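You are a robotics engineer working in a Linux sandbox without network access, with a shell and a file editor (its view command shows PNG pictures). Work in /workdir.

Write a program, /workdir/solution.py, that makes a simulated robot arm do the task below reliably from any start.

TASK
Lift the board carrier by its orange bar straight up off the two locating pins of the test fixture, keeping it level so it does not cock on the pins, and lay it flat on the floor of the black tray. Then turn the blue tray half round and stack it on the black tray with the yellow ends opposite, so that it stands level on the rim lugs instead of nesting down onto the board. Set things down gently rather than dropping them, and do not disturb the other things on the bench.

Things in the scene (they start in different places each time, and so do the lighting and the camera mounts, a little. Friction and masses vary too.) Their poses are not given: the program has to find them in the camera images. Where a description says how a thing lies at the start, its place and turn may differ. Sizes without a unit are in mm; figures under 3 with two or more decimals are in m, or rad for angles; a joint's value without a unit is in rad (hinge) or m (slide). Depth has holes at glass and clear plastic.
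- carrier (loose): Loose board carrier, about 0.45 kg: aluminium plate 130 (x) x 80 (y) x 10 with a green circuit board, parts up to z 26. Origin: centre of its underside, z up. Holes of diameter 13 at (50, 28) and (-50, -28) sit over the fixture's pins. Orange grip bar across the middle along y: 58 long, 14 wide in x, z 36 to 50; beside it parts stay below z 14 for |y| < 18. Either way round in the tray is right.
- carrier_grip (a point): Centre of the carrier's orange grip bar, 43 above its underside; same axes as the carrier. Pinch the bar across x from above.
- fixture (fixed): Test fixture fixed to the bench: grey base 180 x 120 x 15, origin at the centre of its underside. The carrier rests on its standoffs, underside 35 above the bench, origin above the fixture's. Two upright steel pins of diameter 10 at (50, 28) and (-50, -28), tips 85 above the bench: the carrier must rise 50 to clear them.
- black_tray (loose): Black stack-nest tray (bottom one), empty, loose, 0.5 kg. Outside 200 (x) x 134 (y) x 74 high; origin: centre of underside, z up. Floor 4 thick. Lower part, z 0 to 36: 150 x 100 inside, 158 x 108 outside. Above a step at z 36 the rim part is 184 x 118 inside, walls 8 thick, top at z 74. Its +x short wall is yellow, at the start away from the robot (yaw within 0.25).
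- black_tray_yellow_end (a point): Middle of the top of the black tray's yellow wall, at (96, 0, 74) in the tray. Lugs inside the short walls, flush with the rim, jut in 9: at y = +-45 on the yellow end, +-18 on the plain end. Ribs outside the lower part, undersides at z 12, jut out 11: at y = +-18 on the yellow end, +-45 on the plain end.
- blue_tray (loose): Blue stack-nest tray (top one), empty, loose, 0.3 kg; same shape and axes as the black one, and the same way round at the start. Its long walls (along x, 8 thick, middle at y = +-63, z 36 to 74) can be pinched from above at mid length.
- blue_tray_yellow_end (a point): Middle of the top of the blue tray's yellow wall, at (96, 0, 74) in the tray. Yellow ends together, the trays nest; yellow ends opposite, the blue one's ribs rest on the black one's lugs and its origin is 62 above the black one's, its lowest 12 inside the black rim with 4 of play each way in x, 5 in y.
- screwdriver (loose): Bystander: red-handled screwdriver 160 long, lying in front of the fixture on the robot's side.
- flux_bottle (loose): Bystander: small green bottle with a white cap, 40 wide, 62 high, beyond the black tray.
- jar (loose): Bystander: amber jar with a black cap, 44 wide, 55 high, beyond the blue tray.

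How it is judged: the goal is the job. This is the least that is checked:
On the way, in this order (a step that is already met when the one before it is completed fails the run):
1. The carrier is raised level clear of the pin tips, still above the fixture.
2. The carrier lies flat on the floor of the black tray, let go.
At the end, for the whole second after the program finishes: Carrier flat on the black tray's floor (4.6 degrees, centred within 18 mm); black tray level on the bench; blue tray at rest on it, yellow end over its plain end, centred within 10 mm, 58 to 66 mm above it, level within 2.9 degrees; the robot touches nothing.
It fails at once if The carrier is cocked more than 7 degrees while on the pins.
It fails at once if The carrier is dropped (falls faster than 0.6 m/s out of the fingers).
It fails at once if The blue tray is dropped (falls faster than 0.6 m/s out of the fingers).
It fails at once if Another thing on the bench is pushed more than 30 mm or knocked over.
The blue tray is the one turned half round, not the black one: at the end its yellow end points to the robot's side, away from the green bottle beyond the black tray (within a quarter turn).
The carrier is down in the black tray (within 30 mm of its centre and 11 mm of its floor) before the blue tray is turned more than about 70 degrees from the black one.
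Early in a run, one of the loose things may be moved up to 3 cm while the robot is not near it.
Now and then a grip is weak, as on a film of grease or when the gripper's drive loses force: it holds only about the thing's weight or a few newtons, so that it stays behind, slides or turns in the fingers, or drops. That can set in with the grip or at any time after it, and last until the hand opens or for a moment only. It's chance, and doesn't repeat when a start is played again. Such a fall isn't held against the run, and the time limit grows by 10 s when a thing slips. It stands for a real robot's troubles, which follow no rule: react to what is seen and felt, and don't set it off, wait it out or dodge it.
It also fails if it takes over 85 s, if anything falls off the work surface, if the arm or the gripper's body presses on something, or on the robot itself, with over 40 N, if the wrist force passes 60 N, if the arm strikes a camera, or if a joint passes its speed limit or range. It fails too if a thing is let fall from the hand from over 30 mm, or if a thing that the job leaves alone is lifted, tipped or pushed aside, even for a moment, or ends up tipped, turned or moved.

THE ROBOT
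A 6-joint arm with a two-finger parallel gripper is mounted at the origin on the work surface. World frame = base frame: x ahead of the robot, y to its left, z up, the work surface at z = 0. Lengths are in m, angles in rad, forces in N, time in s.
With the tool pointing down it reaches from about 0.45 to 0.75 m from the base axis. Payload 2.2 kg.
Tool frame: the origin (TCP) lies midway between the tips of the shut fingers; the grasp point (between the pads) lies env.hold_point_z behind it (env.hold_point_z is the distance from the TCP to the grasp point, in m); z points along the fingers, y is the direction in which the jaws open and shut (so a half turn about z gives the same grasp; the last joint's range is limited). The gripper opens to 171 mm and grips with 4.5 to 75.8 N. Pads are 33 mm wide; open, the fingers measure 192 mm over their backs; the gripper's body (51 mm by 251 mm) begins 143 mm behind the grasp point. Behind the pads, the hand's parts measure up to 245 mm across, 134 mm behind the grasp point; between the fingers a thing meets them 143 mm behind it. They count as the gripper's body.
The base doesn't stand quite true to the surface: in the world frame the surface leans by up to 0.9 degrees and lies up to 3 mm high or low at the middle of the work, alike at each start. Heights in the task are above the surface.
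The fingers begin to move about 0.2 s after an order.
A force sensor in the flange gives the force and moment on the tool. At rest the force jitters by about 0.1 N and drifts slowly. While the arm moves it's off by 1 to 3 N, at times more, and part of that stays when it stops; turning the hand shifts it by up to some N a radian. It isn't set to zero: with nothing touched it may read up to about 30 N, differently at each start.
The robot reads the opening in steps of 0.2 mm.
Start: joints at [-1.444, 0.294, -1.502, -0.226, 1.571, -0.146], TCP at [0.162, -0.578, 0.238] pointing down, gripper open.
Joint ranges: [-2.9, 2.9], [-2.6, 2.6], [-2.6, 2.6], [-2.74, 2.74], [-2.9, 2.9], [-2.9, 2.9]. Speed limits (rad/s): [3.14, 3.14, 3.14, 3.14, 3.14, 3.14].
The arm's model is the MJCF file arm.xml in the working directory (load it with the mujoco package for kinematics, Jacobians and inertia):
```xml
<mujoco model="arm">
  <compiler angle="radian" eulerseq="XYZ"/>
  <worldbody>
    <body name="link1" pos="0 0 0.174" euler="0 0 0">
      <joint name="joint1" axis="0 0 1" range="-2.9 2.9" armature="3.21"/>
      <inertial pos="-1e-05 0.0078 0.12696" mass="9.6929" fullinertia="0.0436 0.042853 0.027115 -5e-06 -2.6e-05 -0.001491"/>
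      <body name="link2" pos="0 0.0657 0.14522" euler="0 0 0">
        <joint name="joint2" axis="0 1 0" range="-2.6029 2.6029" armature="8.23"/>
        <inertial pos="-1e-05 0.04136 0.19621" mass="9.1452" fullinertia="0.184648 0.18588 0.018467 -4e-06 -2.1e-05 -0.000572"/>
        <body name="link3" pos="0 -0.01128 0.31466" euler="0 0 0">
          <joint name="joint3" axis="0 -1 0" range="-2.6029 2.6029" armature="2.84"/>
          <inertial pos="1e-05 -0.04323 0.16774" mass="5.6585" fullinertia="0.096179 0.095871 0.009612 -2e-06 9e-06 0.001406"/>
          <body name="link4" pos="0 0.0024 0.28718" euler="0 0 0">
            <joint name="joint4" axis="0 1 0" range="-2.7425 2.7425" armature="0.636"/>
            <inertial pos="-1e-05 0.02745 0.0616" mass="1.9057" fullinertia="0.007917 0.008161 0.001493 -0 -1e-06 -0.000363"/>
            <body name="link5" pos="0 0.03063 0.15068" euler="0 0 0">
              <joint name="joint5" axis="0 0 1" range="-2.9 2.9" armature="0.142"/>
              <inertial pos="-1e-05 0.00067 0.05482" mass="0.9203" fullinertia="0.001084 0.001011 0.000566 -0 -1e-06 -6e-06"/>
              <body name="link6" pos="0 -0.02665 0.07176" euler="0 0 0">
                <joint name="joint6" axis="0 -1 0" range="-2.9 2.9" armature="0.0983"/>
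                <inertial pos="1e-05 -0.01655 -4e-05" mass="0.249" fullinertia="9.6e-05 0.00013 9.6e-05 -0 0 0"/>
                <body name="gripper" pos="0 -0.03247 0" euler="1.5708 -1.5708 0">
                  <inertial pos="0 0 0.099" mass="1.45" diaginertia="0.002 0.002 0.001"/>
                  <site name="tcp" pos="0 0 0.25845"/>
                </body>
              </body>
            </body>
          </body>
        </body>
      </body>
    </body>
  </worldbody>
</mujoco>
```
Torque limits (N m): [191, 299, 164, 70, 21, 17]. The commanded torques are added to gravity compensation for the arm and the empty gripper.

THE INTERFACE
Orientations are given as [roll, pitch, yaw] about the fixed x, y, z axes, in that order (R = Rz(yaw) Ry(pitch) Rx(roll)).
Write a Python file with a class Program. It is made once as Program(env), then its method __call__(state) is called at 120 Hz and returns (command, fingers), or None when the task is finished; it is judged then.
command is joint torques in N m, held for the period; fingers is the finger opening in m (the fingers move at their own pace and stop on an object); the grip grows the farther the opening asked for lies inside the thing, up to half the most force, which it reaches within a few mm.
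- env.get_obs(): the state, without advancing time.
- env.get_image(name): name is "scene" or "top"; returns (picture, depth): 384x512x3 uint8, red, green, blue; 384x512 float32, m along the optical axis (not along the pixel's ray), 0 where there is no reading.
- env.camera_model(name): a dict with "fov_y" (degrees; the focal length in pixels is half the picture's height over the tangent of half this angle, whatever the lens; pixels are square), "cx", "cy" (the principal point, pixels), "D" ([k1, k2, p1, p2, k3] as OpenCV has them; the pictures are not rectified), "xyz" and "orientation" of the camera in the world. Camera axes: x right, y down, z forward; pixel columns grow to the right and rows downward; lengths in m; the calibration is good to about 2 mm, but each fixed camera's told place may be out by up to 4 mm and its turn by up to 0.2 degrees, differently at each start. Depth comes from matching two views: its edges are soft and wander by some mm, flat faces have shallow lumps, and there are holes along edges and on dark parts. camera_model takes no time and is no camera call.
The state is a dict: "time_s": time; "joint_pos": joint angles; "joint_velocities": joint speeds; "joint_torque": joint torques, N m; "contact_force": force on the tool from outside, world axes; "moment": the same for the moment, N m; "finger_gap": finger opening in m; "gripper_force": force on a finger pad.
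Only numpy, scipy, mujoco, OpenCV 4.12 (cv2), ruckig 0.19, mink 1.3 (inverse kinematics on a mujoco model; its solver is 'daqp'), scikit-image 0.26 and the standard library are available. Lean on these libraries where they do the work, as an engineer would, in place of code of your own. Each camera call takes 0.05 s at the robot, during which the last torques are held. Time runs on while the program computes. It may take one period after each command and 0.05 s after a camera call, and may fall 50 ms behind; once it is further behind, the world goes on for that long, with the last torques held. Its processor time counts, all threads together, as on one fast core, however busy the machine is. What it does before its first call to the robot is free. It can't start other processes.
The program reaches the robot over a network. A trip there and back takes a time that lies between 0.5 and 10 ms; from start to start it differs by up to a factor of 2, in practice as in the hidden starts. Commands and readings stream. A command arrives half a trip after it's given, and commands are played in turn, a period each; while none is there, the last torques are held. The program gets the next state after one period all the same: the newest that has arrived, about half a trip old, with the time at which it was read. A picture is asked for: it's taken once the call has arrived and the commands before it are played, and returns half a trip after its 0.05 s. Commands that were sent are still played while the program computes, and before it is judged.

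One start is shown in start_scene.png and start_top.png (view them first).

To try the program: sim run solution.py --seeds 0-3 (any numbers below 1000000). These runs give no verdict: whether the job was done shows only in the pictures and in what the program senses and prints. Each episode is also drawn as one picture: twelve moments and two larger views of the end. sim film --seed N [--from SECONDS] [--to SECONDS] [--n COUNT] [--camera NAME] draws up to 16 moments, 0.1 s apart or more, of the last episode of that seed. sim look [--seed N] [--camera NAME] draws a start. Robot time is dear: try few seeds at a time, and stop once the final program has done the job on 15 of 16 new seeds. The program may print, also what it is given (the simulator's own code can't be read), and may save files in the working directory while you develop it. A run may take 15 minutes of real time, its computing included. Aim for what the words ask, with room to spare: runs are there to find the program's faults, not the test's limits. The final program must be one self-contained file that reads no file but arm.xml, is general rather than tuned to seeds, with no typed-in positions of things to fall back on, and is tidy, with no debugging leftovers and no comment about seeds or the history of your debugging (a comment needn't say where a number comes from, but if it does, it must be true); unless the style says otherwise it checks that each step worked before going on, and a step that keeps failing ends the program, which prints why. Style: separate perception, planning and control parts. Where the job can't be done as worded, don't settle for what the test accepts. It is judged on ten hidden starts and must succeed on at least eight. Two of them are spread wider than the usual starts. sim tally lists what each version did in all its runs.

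View /workdir/start_scene.png

View /workdir/start_top.png

```bash
cd /workdir; ls -la; cat arm.xml; sim --help; sim run --help; sim film --help; sim look --help; nproc; python -V
```

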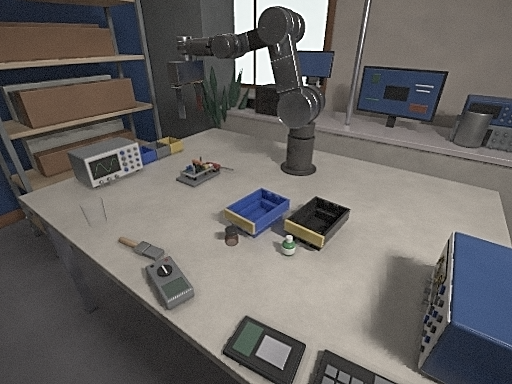

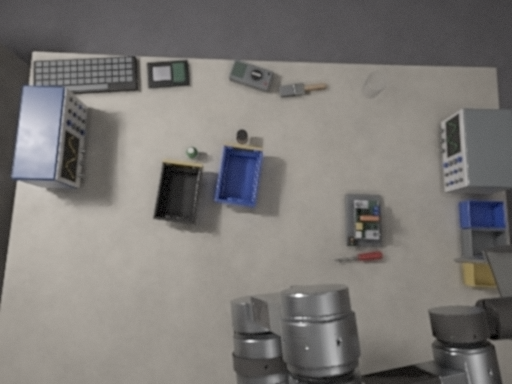

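```text
total 556
drwxr-xr-x  3 agent agent   4096 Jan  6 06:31 .
drwxr-xr-x 23 root  root    4096 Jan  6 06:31 ..
-rw-r--r--  1 agent agent   2104 Jan  1  1970 arm.xml
drwxr-xr-x  2 agent agent   4096 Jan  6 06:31 pics
-rw-r--r--  1 agent agent 322186 Jan  1  1970 start_scene.png
-rw-r--r--  1 agent agent 229357 Jan  1  1970 start_top.png
<mujoco model="arm">
  <compiler angle="radian" eulerseq="XYZ"/>
  <worldbody>
    <body name="link1" pos="0 0 0.174" euler="0 0 0">
      <joint name="joint1" axis="0 0 1" range="-2.9 2.9" armature="3.21"/>
      <inertial pos="-1e-05 0.0078 0.12696" mass="9.6929" fullinertia="0.0436 0.042853 0.027115 -5e-06 -2.6e-05 -0.001491"/>
      <body name="link2" pos="0 0.0657 0.14522" euler="0 0 0">
        <joint name="joint2" axis="0 1 0" range="-2.6029 2.6029" armature="8.23"/>
        <inertial pos="-1e-05 0.04136 0.19621" mass="9.1452" fullinertia="0.184648 0.18588 0.018467 -4e-06 -2.1e-05 -0.000572"/>
        <body name="link3" pos="0 -0.01128 0.31466" euler="0 0 0">
          <joint name="joint3" axis="0 -1 0" range="-2.6029 2.6029" armature="2.84"/>
          <inertial pos="1e-05 -0.04323 0.16774" mass="5.6585" fullinertia="0.096179 0.095871 0.009612 -2e-06 9e-06 0.001406"/>
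          <body name="link4" pos="0 0.0024 0.28718" euler="0 0 0">
            <joint name="joint4" axis="0 1 0" range="-2.7425 2.7425" armature="0.636"/>
            <inertial pos="-1e-05 0.02745 0.0616" mass="1.9057" fullinertia="0.007917 0.008161 0.001493 -0 -1e-06 -0.000363"/>
            <body name="link5" pos="0 0.03063 0.15068" euler="0 0 0">
              <joint name="joint5" axis="0 0 1" range="-2.9 2.9" armature="0.142"/>
              <inertial pos="-1e-05 0.00067 0.05482" mass="0.9203" fullinertia="0.001084 0.001011 0.000566 -0 -1e-06 -6e-06"/>
              <body name="link6" pos="0 -0.02665 0.07176" euler="0 0 0">
                <joint name="joint6" axis="0 -1 0" range="-2.9 2.9" armature="0.0983"/>
                <inertial pos="1e-05 -0.01655 -4e-05" mass="0.249" fullinertia="9.6e-05 0.00013 9.6e-05 -0 0 0"/>
                <body name="gripper" pos="0 -0.03247 0" euler="1.5708 -1.5708 0">
                  <inertial pos="0 0 0.099" mass="1.45" diaginertia="0.002 0.002 0.001"/>
                  <site name="tcp" pos="0 0 0.25845"/>
                </body>
              </body>
            </body>
          </body>
        </body>
      </body>
    </body>
  </worldbody>
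</mujoco>usage: sim [-h] {run,look,film,tally} ...

positional arguments:
  {run,look,film,tally}

options:
  -h, --help            show this help message and exit
usage: sim run [-h] [--seeds SEEDS] [--film] program

positional arguments:
  program

options:
  -h, --help     show this help message and exit
  --seeds SEEDS
  --film
usage: sim film [-h] [--seed SEED] [--from START] [--to STOP] [--n N]
                [--camera CAMERA]

options:
  -h, --help       show this help message and exit
  --seed SEED
  --from START
  --to STOP
  --n N
  --camera CAMERA
usage: sim look [-h] [--seed SEED] [--camera CAMERA]

options:
  -h, --help       show this help message and exit
  --seed SEED
  --camera CAMERA
4
Python 3.13.15
```

```bash
cd /workdir; mkdir -p dev data; cat > dev/probe.py <<'EOF'
import numpy as np, pickle, time, os
class Program:
    def __init__(s, env):
        s.env=env; s.n=0
        print([a for a in dir(env) if not a.startswith('_')], env.hold_point_z)
    def __call__(s, st):
        if s.n==0:
            print(st)
            d={}
            for c in ('top','scene'):
                d[c+'_m']=s.env.camera_model(c); print(d[c+'_m'])
                d[c]=[s.env.get_image(c) for _ in range(4)]
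            k=0
            while os.path.exists(f'/workdir/data/p{k}.pkl'): k+=1
            pickle.dump(d,open(f'/workdir/data/p{k}.pkl','wb'))
            print('saved',k)
        s.n+=1
        if s.n>3: print(st); return None
        return np.zeros(6), 0.17
EOF
time sim run dev/probe.py --seeds 0-1; ls data pics
```

```text
seed 0: ran (1.74 s)
  peaks (forces smoothed over 0.04 s; joint_speed as a share of its limit): {'wrist_N': 2.99, 'joint_speed': 0.04}
  printed:
    ['IKError', 'camera_model', 'get_image', 'get_obs', 'hold_point_z'] 0.0115
    {'time_s': 0.0, 'joint_pos': array([-1.44445213,  0.30245826, -1.51284845, -0.21984477,  1.57075853,
           -0.14630381]), 'joint_velocities': array([ 3.18082632e-04, -1.83881256e-04, -6.42697111e-04, -2.66497805e-04,
           -5.30102755e-04, -2.11376912e-05]), 'joint_torque': array([ 5.89251660e-01, -4.45499616e+01,  2.85182046e+01, -6.72480263e+00,
            1.77051941e-02,  6.68163556e-03]), 'contact_force': array([  6.06003656,  11.64131093, -19.49880736]), 'moment': array([ 0.38255327, -0.02184704,  0.10710074]), 'gripper_force': 0.0, 'finger_gap': 0.17136}
    {'fov_y': 54.208433857934295, 'cx': 258.5095886685717, 'cy': 189.4645053192702, 'D': array([0.03217908, 0.        , 0.        , 0.        , 0.        ]), 'xyz': array([0.2716441 , 0.03286247, 1.29086829]), 'orientation': array([-2.97204325, -0.01154323, -1.57661361])}
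    {'fov_y': 71.92584671901206, 'cx': 252.07615614611055, 'cy': 192.70695148395416, 'D': array([-0.02902459,  0.        ,  0.        ,  0.        ,  0.        ]), 'xyz': array([1.13898315, 0.51178519, 0.58364328]), 'orientation': array([-2.13051696, -0.00430988,  2.19293115])}
    saved 1
    {'time_s': 0.4417, 'joint_pos': array([-1.44445971,  0.30236634, -1.51271691, -0.2199551 ,  1.57075073,
           -0.14630145]), 'joint_velocities': array([-2.57797434e-04, -7.39120685e-05,  2.49705589e-04, -1.64905430e-04,
           -2.91760862e-04, -2.02738632e-04]), 'joint_torque': array([ 5.82882250e-01, -4.30150997e+01,  2.80005413e+01, -6.66218779e+00,
            2.11552851e-02, -6.46947061e-04]), 'contact_force': array([  5.72850044,  11.40678411, -19.12207931]), 'moment': array([ 0.36810985, -0.0157992 ,  0.11911258]), 'gripper_force': 0.0, 'finger_gap': 0.17136}
seed 1: ran (1.75 s)
  peaks (forces smoothed over 0.04 s; joint_speed as a share of its limit): {'wrist_N': 2.99, 'joint_speed': 0.04}
  printed:
    ['IKError', 'camera_model', 'get_image', 'get_obs', 'hold_point_z'] 0.0115
    {'time_s': 0.0, 'joint_pos': array([-1.44445068,  0.30245958, -1.51285046, -0.21984621,  1.57075894,
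           -0.14629998]), 'joint_velocities': array([-1.19575883e-04,  1.24637474e-04, -5.49352094e-04, -2.94348853e-05,
            6.87764279e-04,  5.31086848e-04]), 'joint_torque': array([ 5.92862366e-01, -4.45717955e+01,  2.85264455e+01, -6.72232991e+00,
            3.61045472e-02,  1.55268772e-02]), 'contact_force': array([  1.73190439, -11.10233591,  -5.02814812]), 'moment': array([ 0.03369445, -0.0033054 ,  0.03671327]), 'gripper_force': 0.0, 'finger_gap': 0.17136}
    {'fov_y': 54.208433857934295, 'cx': 258.5095886685717, 'cy': 189.4645053192702, 'D': array([0.03217908, 0.        , 0.        , 0.        , 0.        ]), 'xyz': array([0.25682333, 0.04290391, 1.31355702]), 'orientation': array([-2.96439195, -0.00655443, -1.59069997])}
    {'fov_y': 71.92584671901206, 'cx': 252.07615614611055, 'cy': 192.70695148395416, 'D': array([-0.02902459,  0.        ,  0.        ,  0.        ,  0.        ]), 'xyz': array([1.14057178, 0.48942817, 0.54738673]), 'orientation': array([-2.11093688, -0.00381957,  2.15919279])}
    saved 0
    {'time_s': 0.45, 'joint_pos': array([-1.44445664,  0.30236372, -1.51271306, -0.21995538,  1.57074842,
           -0.14629924]), 'joint_velocities': array([ 2.07875773e-04, -5.73995092e-04, -1.61424214e-04,  2.48026314e-04,
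            4.05478052e-05, -1.16301112e-05]), 'joint_torque': array([ 5.66999274e-01, -4.29980556e+01,  2.80196878e+01, -6.63243017e+00,
            5.26601601e-02,  1.28189395e-02]), 'contact_force': array([  1.59588688, -11.00877893,  -4.54852657]), 'moment': array([ 0.01629121, -0.00833348,  0.03460254]), 'gripper_force': 0.0, 'finger_gap': 0.17136}
seed 0 drawn, picture: /workdir/pics/film_2_0.png
seed 1 drawn, picture: /workdir/pics/film_2_1.png
2 run
data:
p0.pkl
p1.pkl

pics:
film_2_0.png
film_2_1.png

real	0m10.071s
user	0m0.042s
sys	0m0.002s
```

```bash
cd /workdir; cat > dev/v.py <<'EOF'
import pickle,cv2,numpy as np,sys
from scipy.spatial.transform import Rotation as Ro
def cloud(m,depth):
    f=192/np.tan(np.radians(m['fov_y'])/2)
    K=np.array([[f,0,m['cx']],[0,f,m['cy']],[0,0,1]])
    u,v=np.meshgrid(np.arange(512.),np.arange(384.))
    n=cv2.undistortPoints(np.stack([u,v],-1).reshape(-1,1,2),K,m['D']).reshape(384,512,2)
    r=np.concatenate([n,np.ones((384,512,1))],-1)
    R=Ro.from_euler('xyz',m['orientation']).as_matrix()
    return (r*depth[...,None])@R.T+m['xyz']
if __name__=='__main__':
    d=pickle.load(open(sys.argv[1],'rb'))
    for c,(x0,x1,y0,y1) in (('top',(130,410,110,290)),('scene',(150,380,130,280))):
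        im,dp=d[c][0]
        P=cloud(d[c+'_m'],dp)
        z=cv2.applyColorMap(np.clip((P[...,2]+.015)/.11*255,0,255).astype(np.uint8),cv2.COLORMAP_TURBO); z[dp==0]=0
        a=np.vstack([im[y0:y1,x0:x1,::-1],z[y0:y1,x0:x1]])
        cv2.imwrite(f'pics/v_{c}.png',cv2.resize(a,None,fx=4,fy=4,interpolation=cv2.INTER_NEAREST))
        ds=np.array([x[1] for x in d[c]]); ims=np.array([x[0] for x in d[c]]).astype(float)
        ok=(ds>0).all(0)
        print(c,np.median(ds.std(0)[ok]),np.median(ims.std(0)))
EOF
python dev/v.py data/p1.pkl
```

View /workdir/pics/v_top.png

View /workdir/pics/v_scene.png

View /workdir/pics/film_2_0.png

```text
top 0.002261547 1.0897247358851685
scene 0.0020384588 2.48746859276655
```

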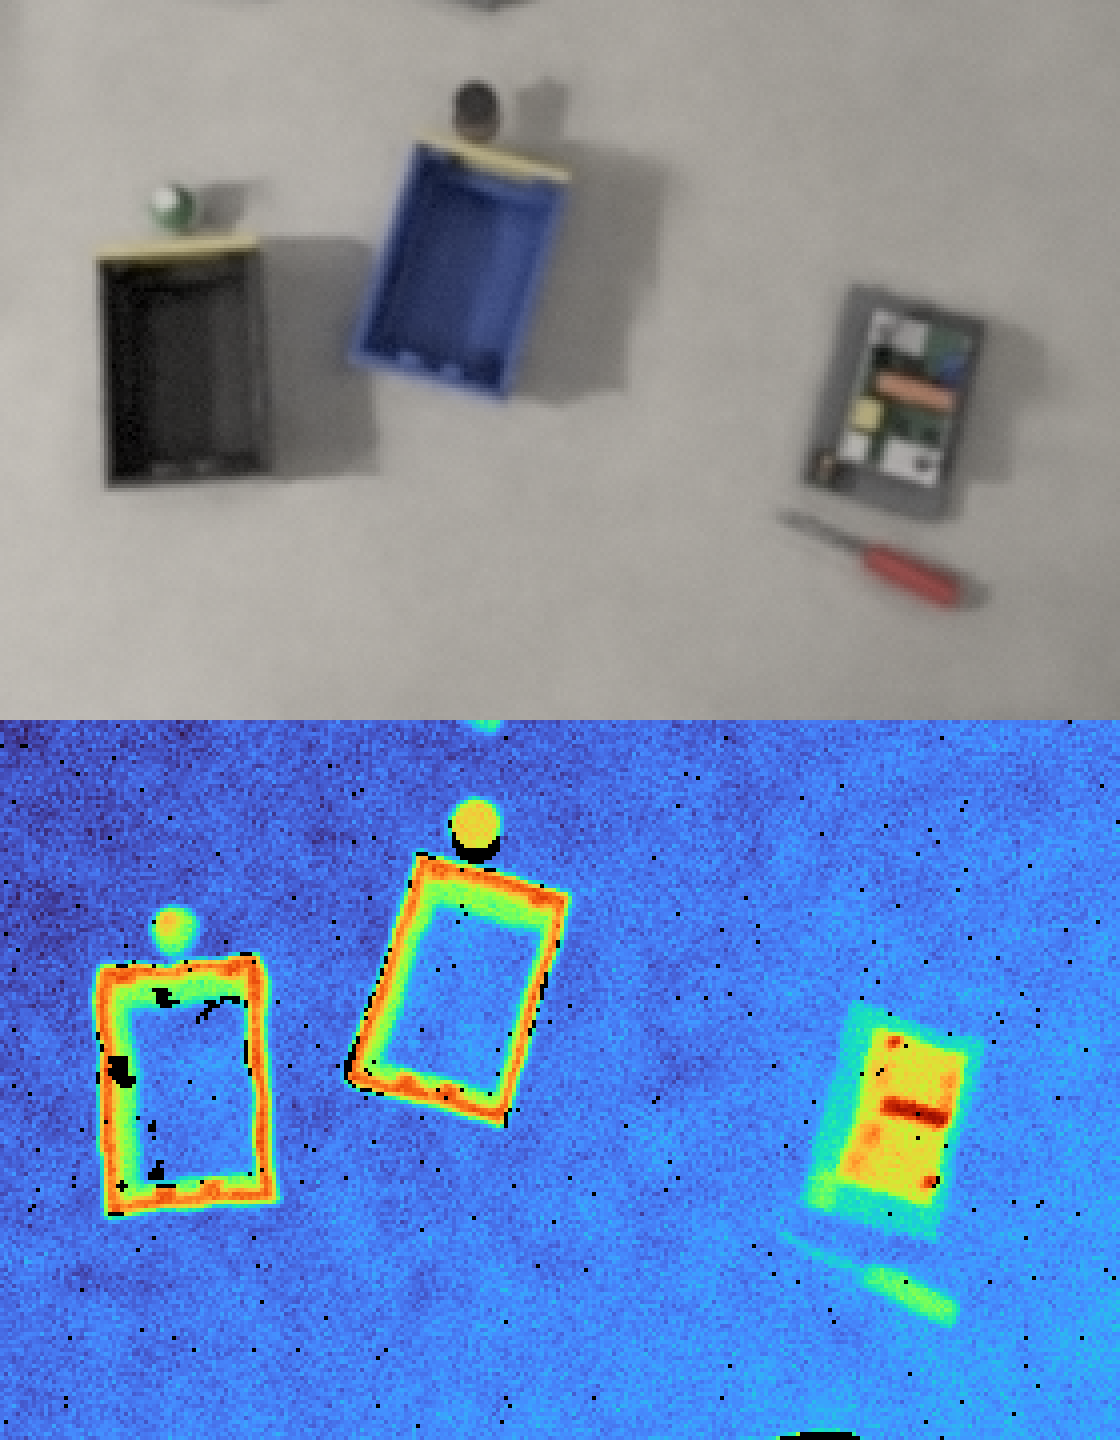

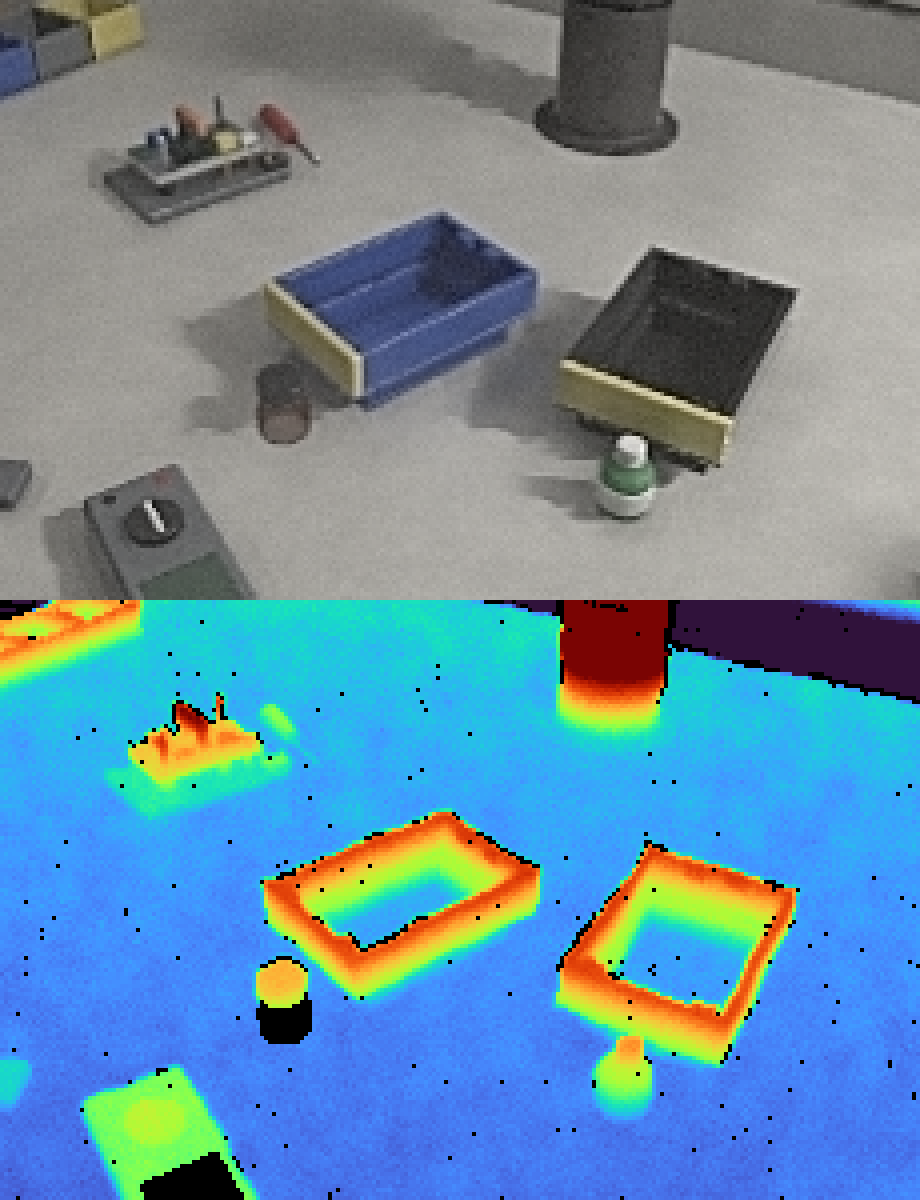

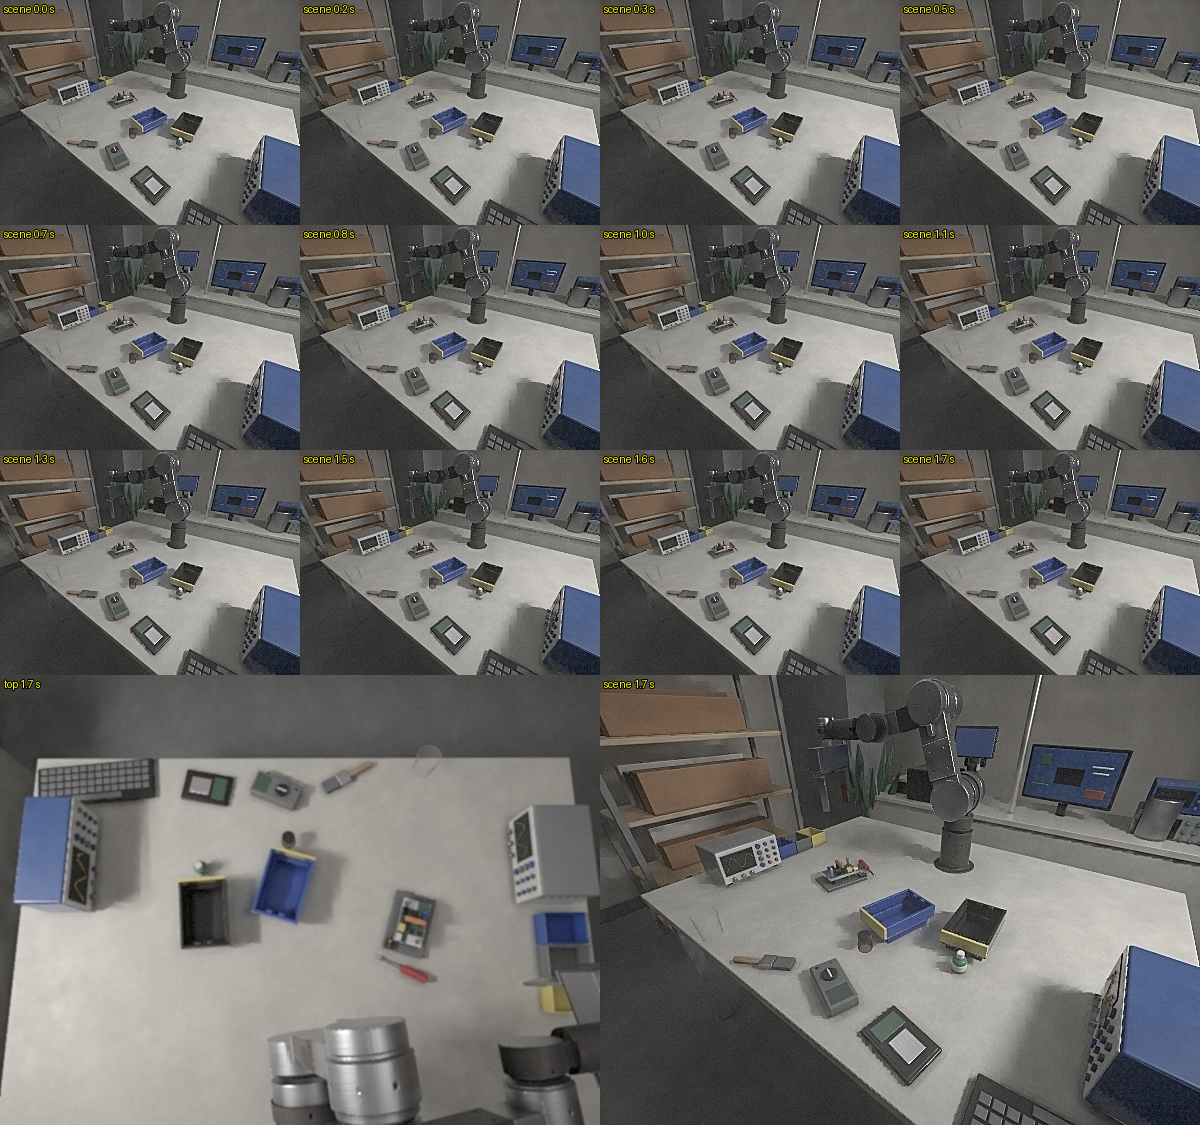

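```bash
cd /workdir; cat > dev/ident.py <<'EOF'
import numpy as np, pickle, mujoco
from scipy.spatial.transform import Rotation as Ro
class Program:
    def __init__(s, env):
        s.env=env; s.m=mujoco.MjModel.from_xml_path('arm.xml'); s.d=mujoco.MjData(s.m)
        s.log=[]; s.imgs=[]; s.g=s.script(); s.st=None; s.open=.17; s.I=np.zeros(6)
    def fk(s,q):
        s.d.qpos[:]=q; mujoco.mj_kinematics(s.m,s.d); mujoco.mj_comPos(s.m,s.d)
        J=np.zeros((6,6)); mujoco.mj_jacSite(s.m,s.d,J[:3],J[3:],0)
        return s.d.site_xpos[0].copy(),s.d.site_xmat[0].reshape(3,3).copy(),J
    def ik(s,p,yaw,q):
        R=Ro.from_euler('xyz',[np.pi,0,yaw]).as_matrix(); q=q.copy()
        for _ in range(60):
            a,b,J=s.fk(q); q+=.5*np.linalg.solve(J,np.r_[p-a,Ro.from_matrix(R@b.T).as_rotvec()])
        return q
    def ctl(s,q,v=np.zeros(6),a=np.zeros(6),ex=np.zeros(6),tag=0):
        st=s.st; s.d.qpos[:]=st['joint_pos']; s.d.qvel[:]=v; mujoco.mj_forward(s.m,s.d)
        M=np.zeros((6,6)); mujoco.mj_fullM(s.m,M,s.d.qM) if hasattr(s.d,'qM') else None
        w=np.array([10,10,10,14,20,20.])
        tau=M@a+np.diag(M)*(w*w*(q-st['joint_pos'])+1.4*w*(v-st['joint_velocities']))+ex
        s.log.append(np.r_[st['time_s'],tag,q,v,st['joint_pos'],st['joint_velocities'],tau,st['joint_torque'],st['contact_force'],st['moment'],st['finger_gap'],st['gripper_force'],s.open])
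        return tau,s.open
    def move(s,a,b,T,tag):
        n=int(T*120)
        for i in range(n+40):
            u=min(i/n,1)
            yield s.ctl(a+(b-a)*(10*u**3-15*u**4+6*u**5),(b-a)*(30*u*u-60*u**3+30*u**4)/T,(b-a)*(60*u-180*u*u+120*u**3)/T/T,tag=tag)
    def snap(s):
        s.imgs.append((s.st,{c:(s.env.camera_model(c),s.env.get_image(c)) for c in('top','scene')}))
    def script(s):
        q0=s.st['joint_pos'].copy(); p,R,_=s.fk(q0); print(p,Ro.from_matrix(R).as_euler('xyz'))
        s.snap()
        q1=s.ik(np.array([.55,-.15,.22]),Ro.from_matrix(R).as_euler('xyz')[2]+1.2,q0+[1.2,0,0,0,0,0]); print(q1)
        yield from s.move(q0,q1,2,1)
        s.snap()
        s.open=.04
        amp=[12,14,10,4,2,1.5]
        for j in range(6):
            # slow sweep for friction, then chirp riding on a steady motion
            e=np.eye(6)[j]; sg=[1,-1,1,1,1,1][j]
            n=300
            for i in range(n):
                t=i/120; ph=2*np.pi*(2*t+ 0.5*9*t*t)
                yield s.ctl(q1+sg*e*.1*t,sg*e*.1,ex=e*amp[j]*.5*np.sin(ph),tag=10+j)
            yield from s.move(q1+sg*e*.25,q1,1.,20+j)
        s.snap()
        s.open=0.0
        q2=s.ik(np.array([.58,.27,.2]),np.pi/2,q1); print(q2)
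        yield from s.move(q1,q2,2,2)
        s.snap()
        s.open=.14
        q3=q2.copy(); q3[5]-=np.sign(q3[5])*np.pi
        yield from s.move(q2,q3,2.5,3)
        s.snap()
        pickle.dump((np.array(s.log),s.imgs),open('/workdir/data/ident.pkl','wb'))
    def __call__(s, st):
        s.st=st
        return next(s.g,None)
EOF
python -c "
import mujoco;print(mujoco.__version__);print(mujoco.mj_fullM.__doc__)"
```

```text
3.10.0
mj_fullM(m: mujoco._structs.MjModel, d: mujoco._structs.MjData, dst: typing.Annotated[numpy.typing.NDArray[numpy.float64], "[m, n]", "flags.writeable", "flags.c_contiguous"]) -> None

Convert sparse inertia matrix into full (i.e. dense) matrix.
```

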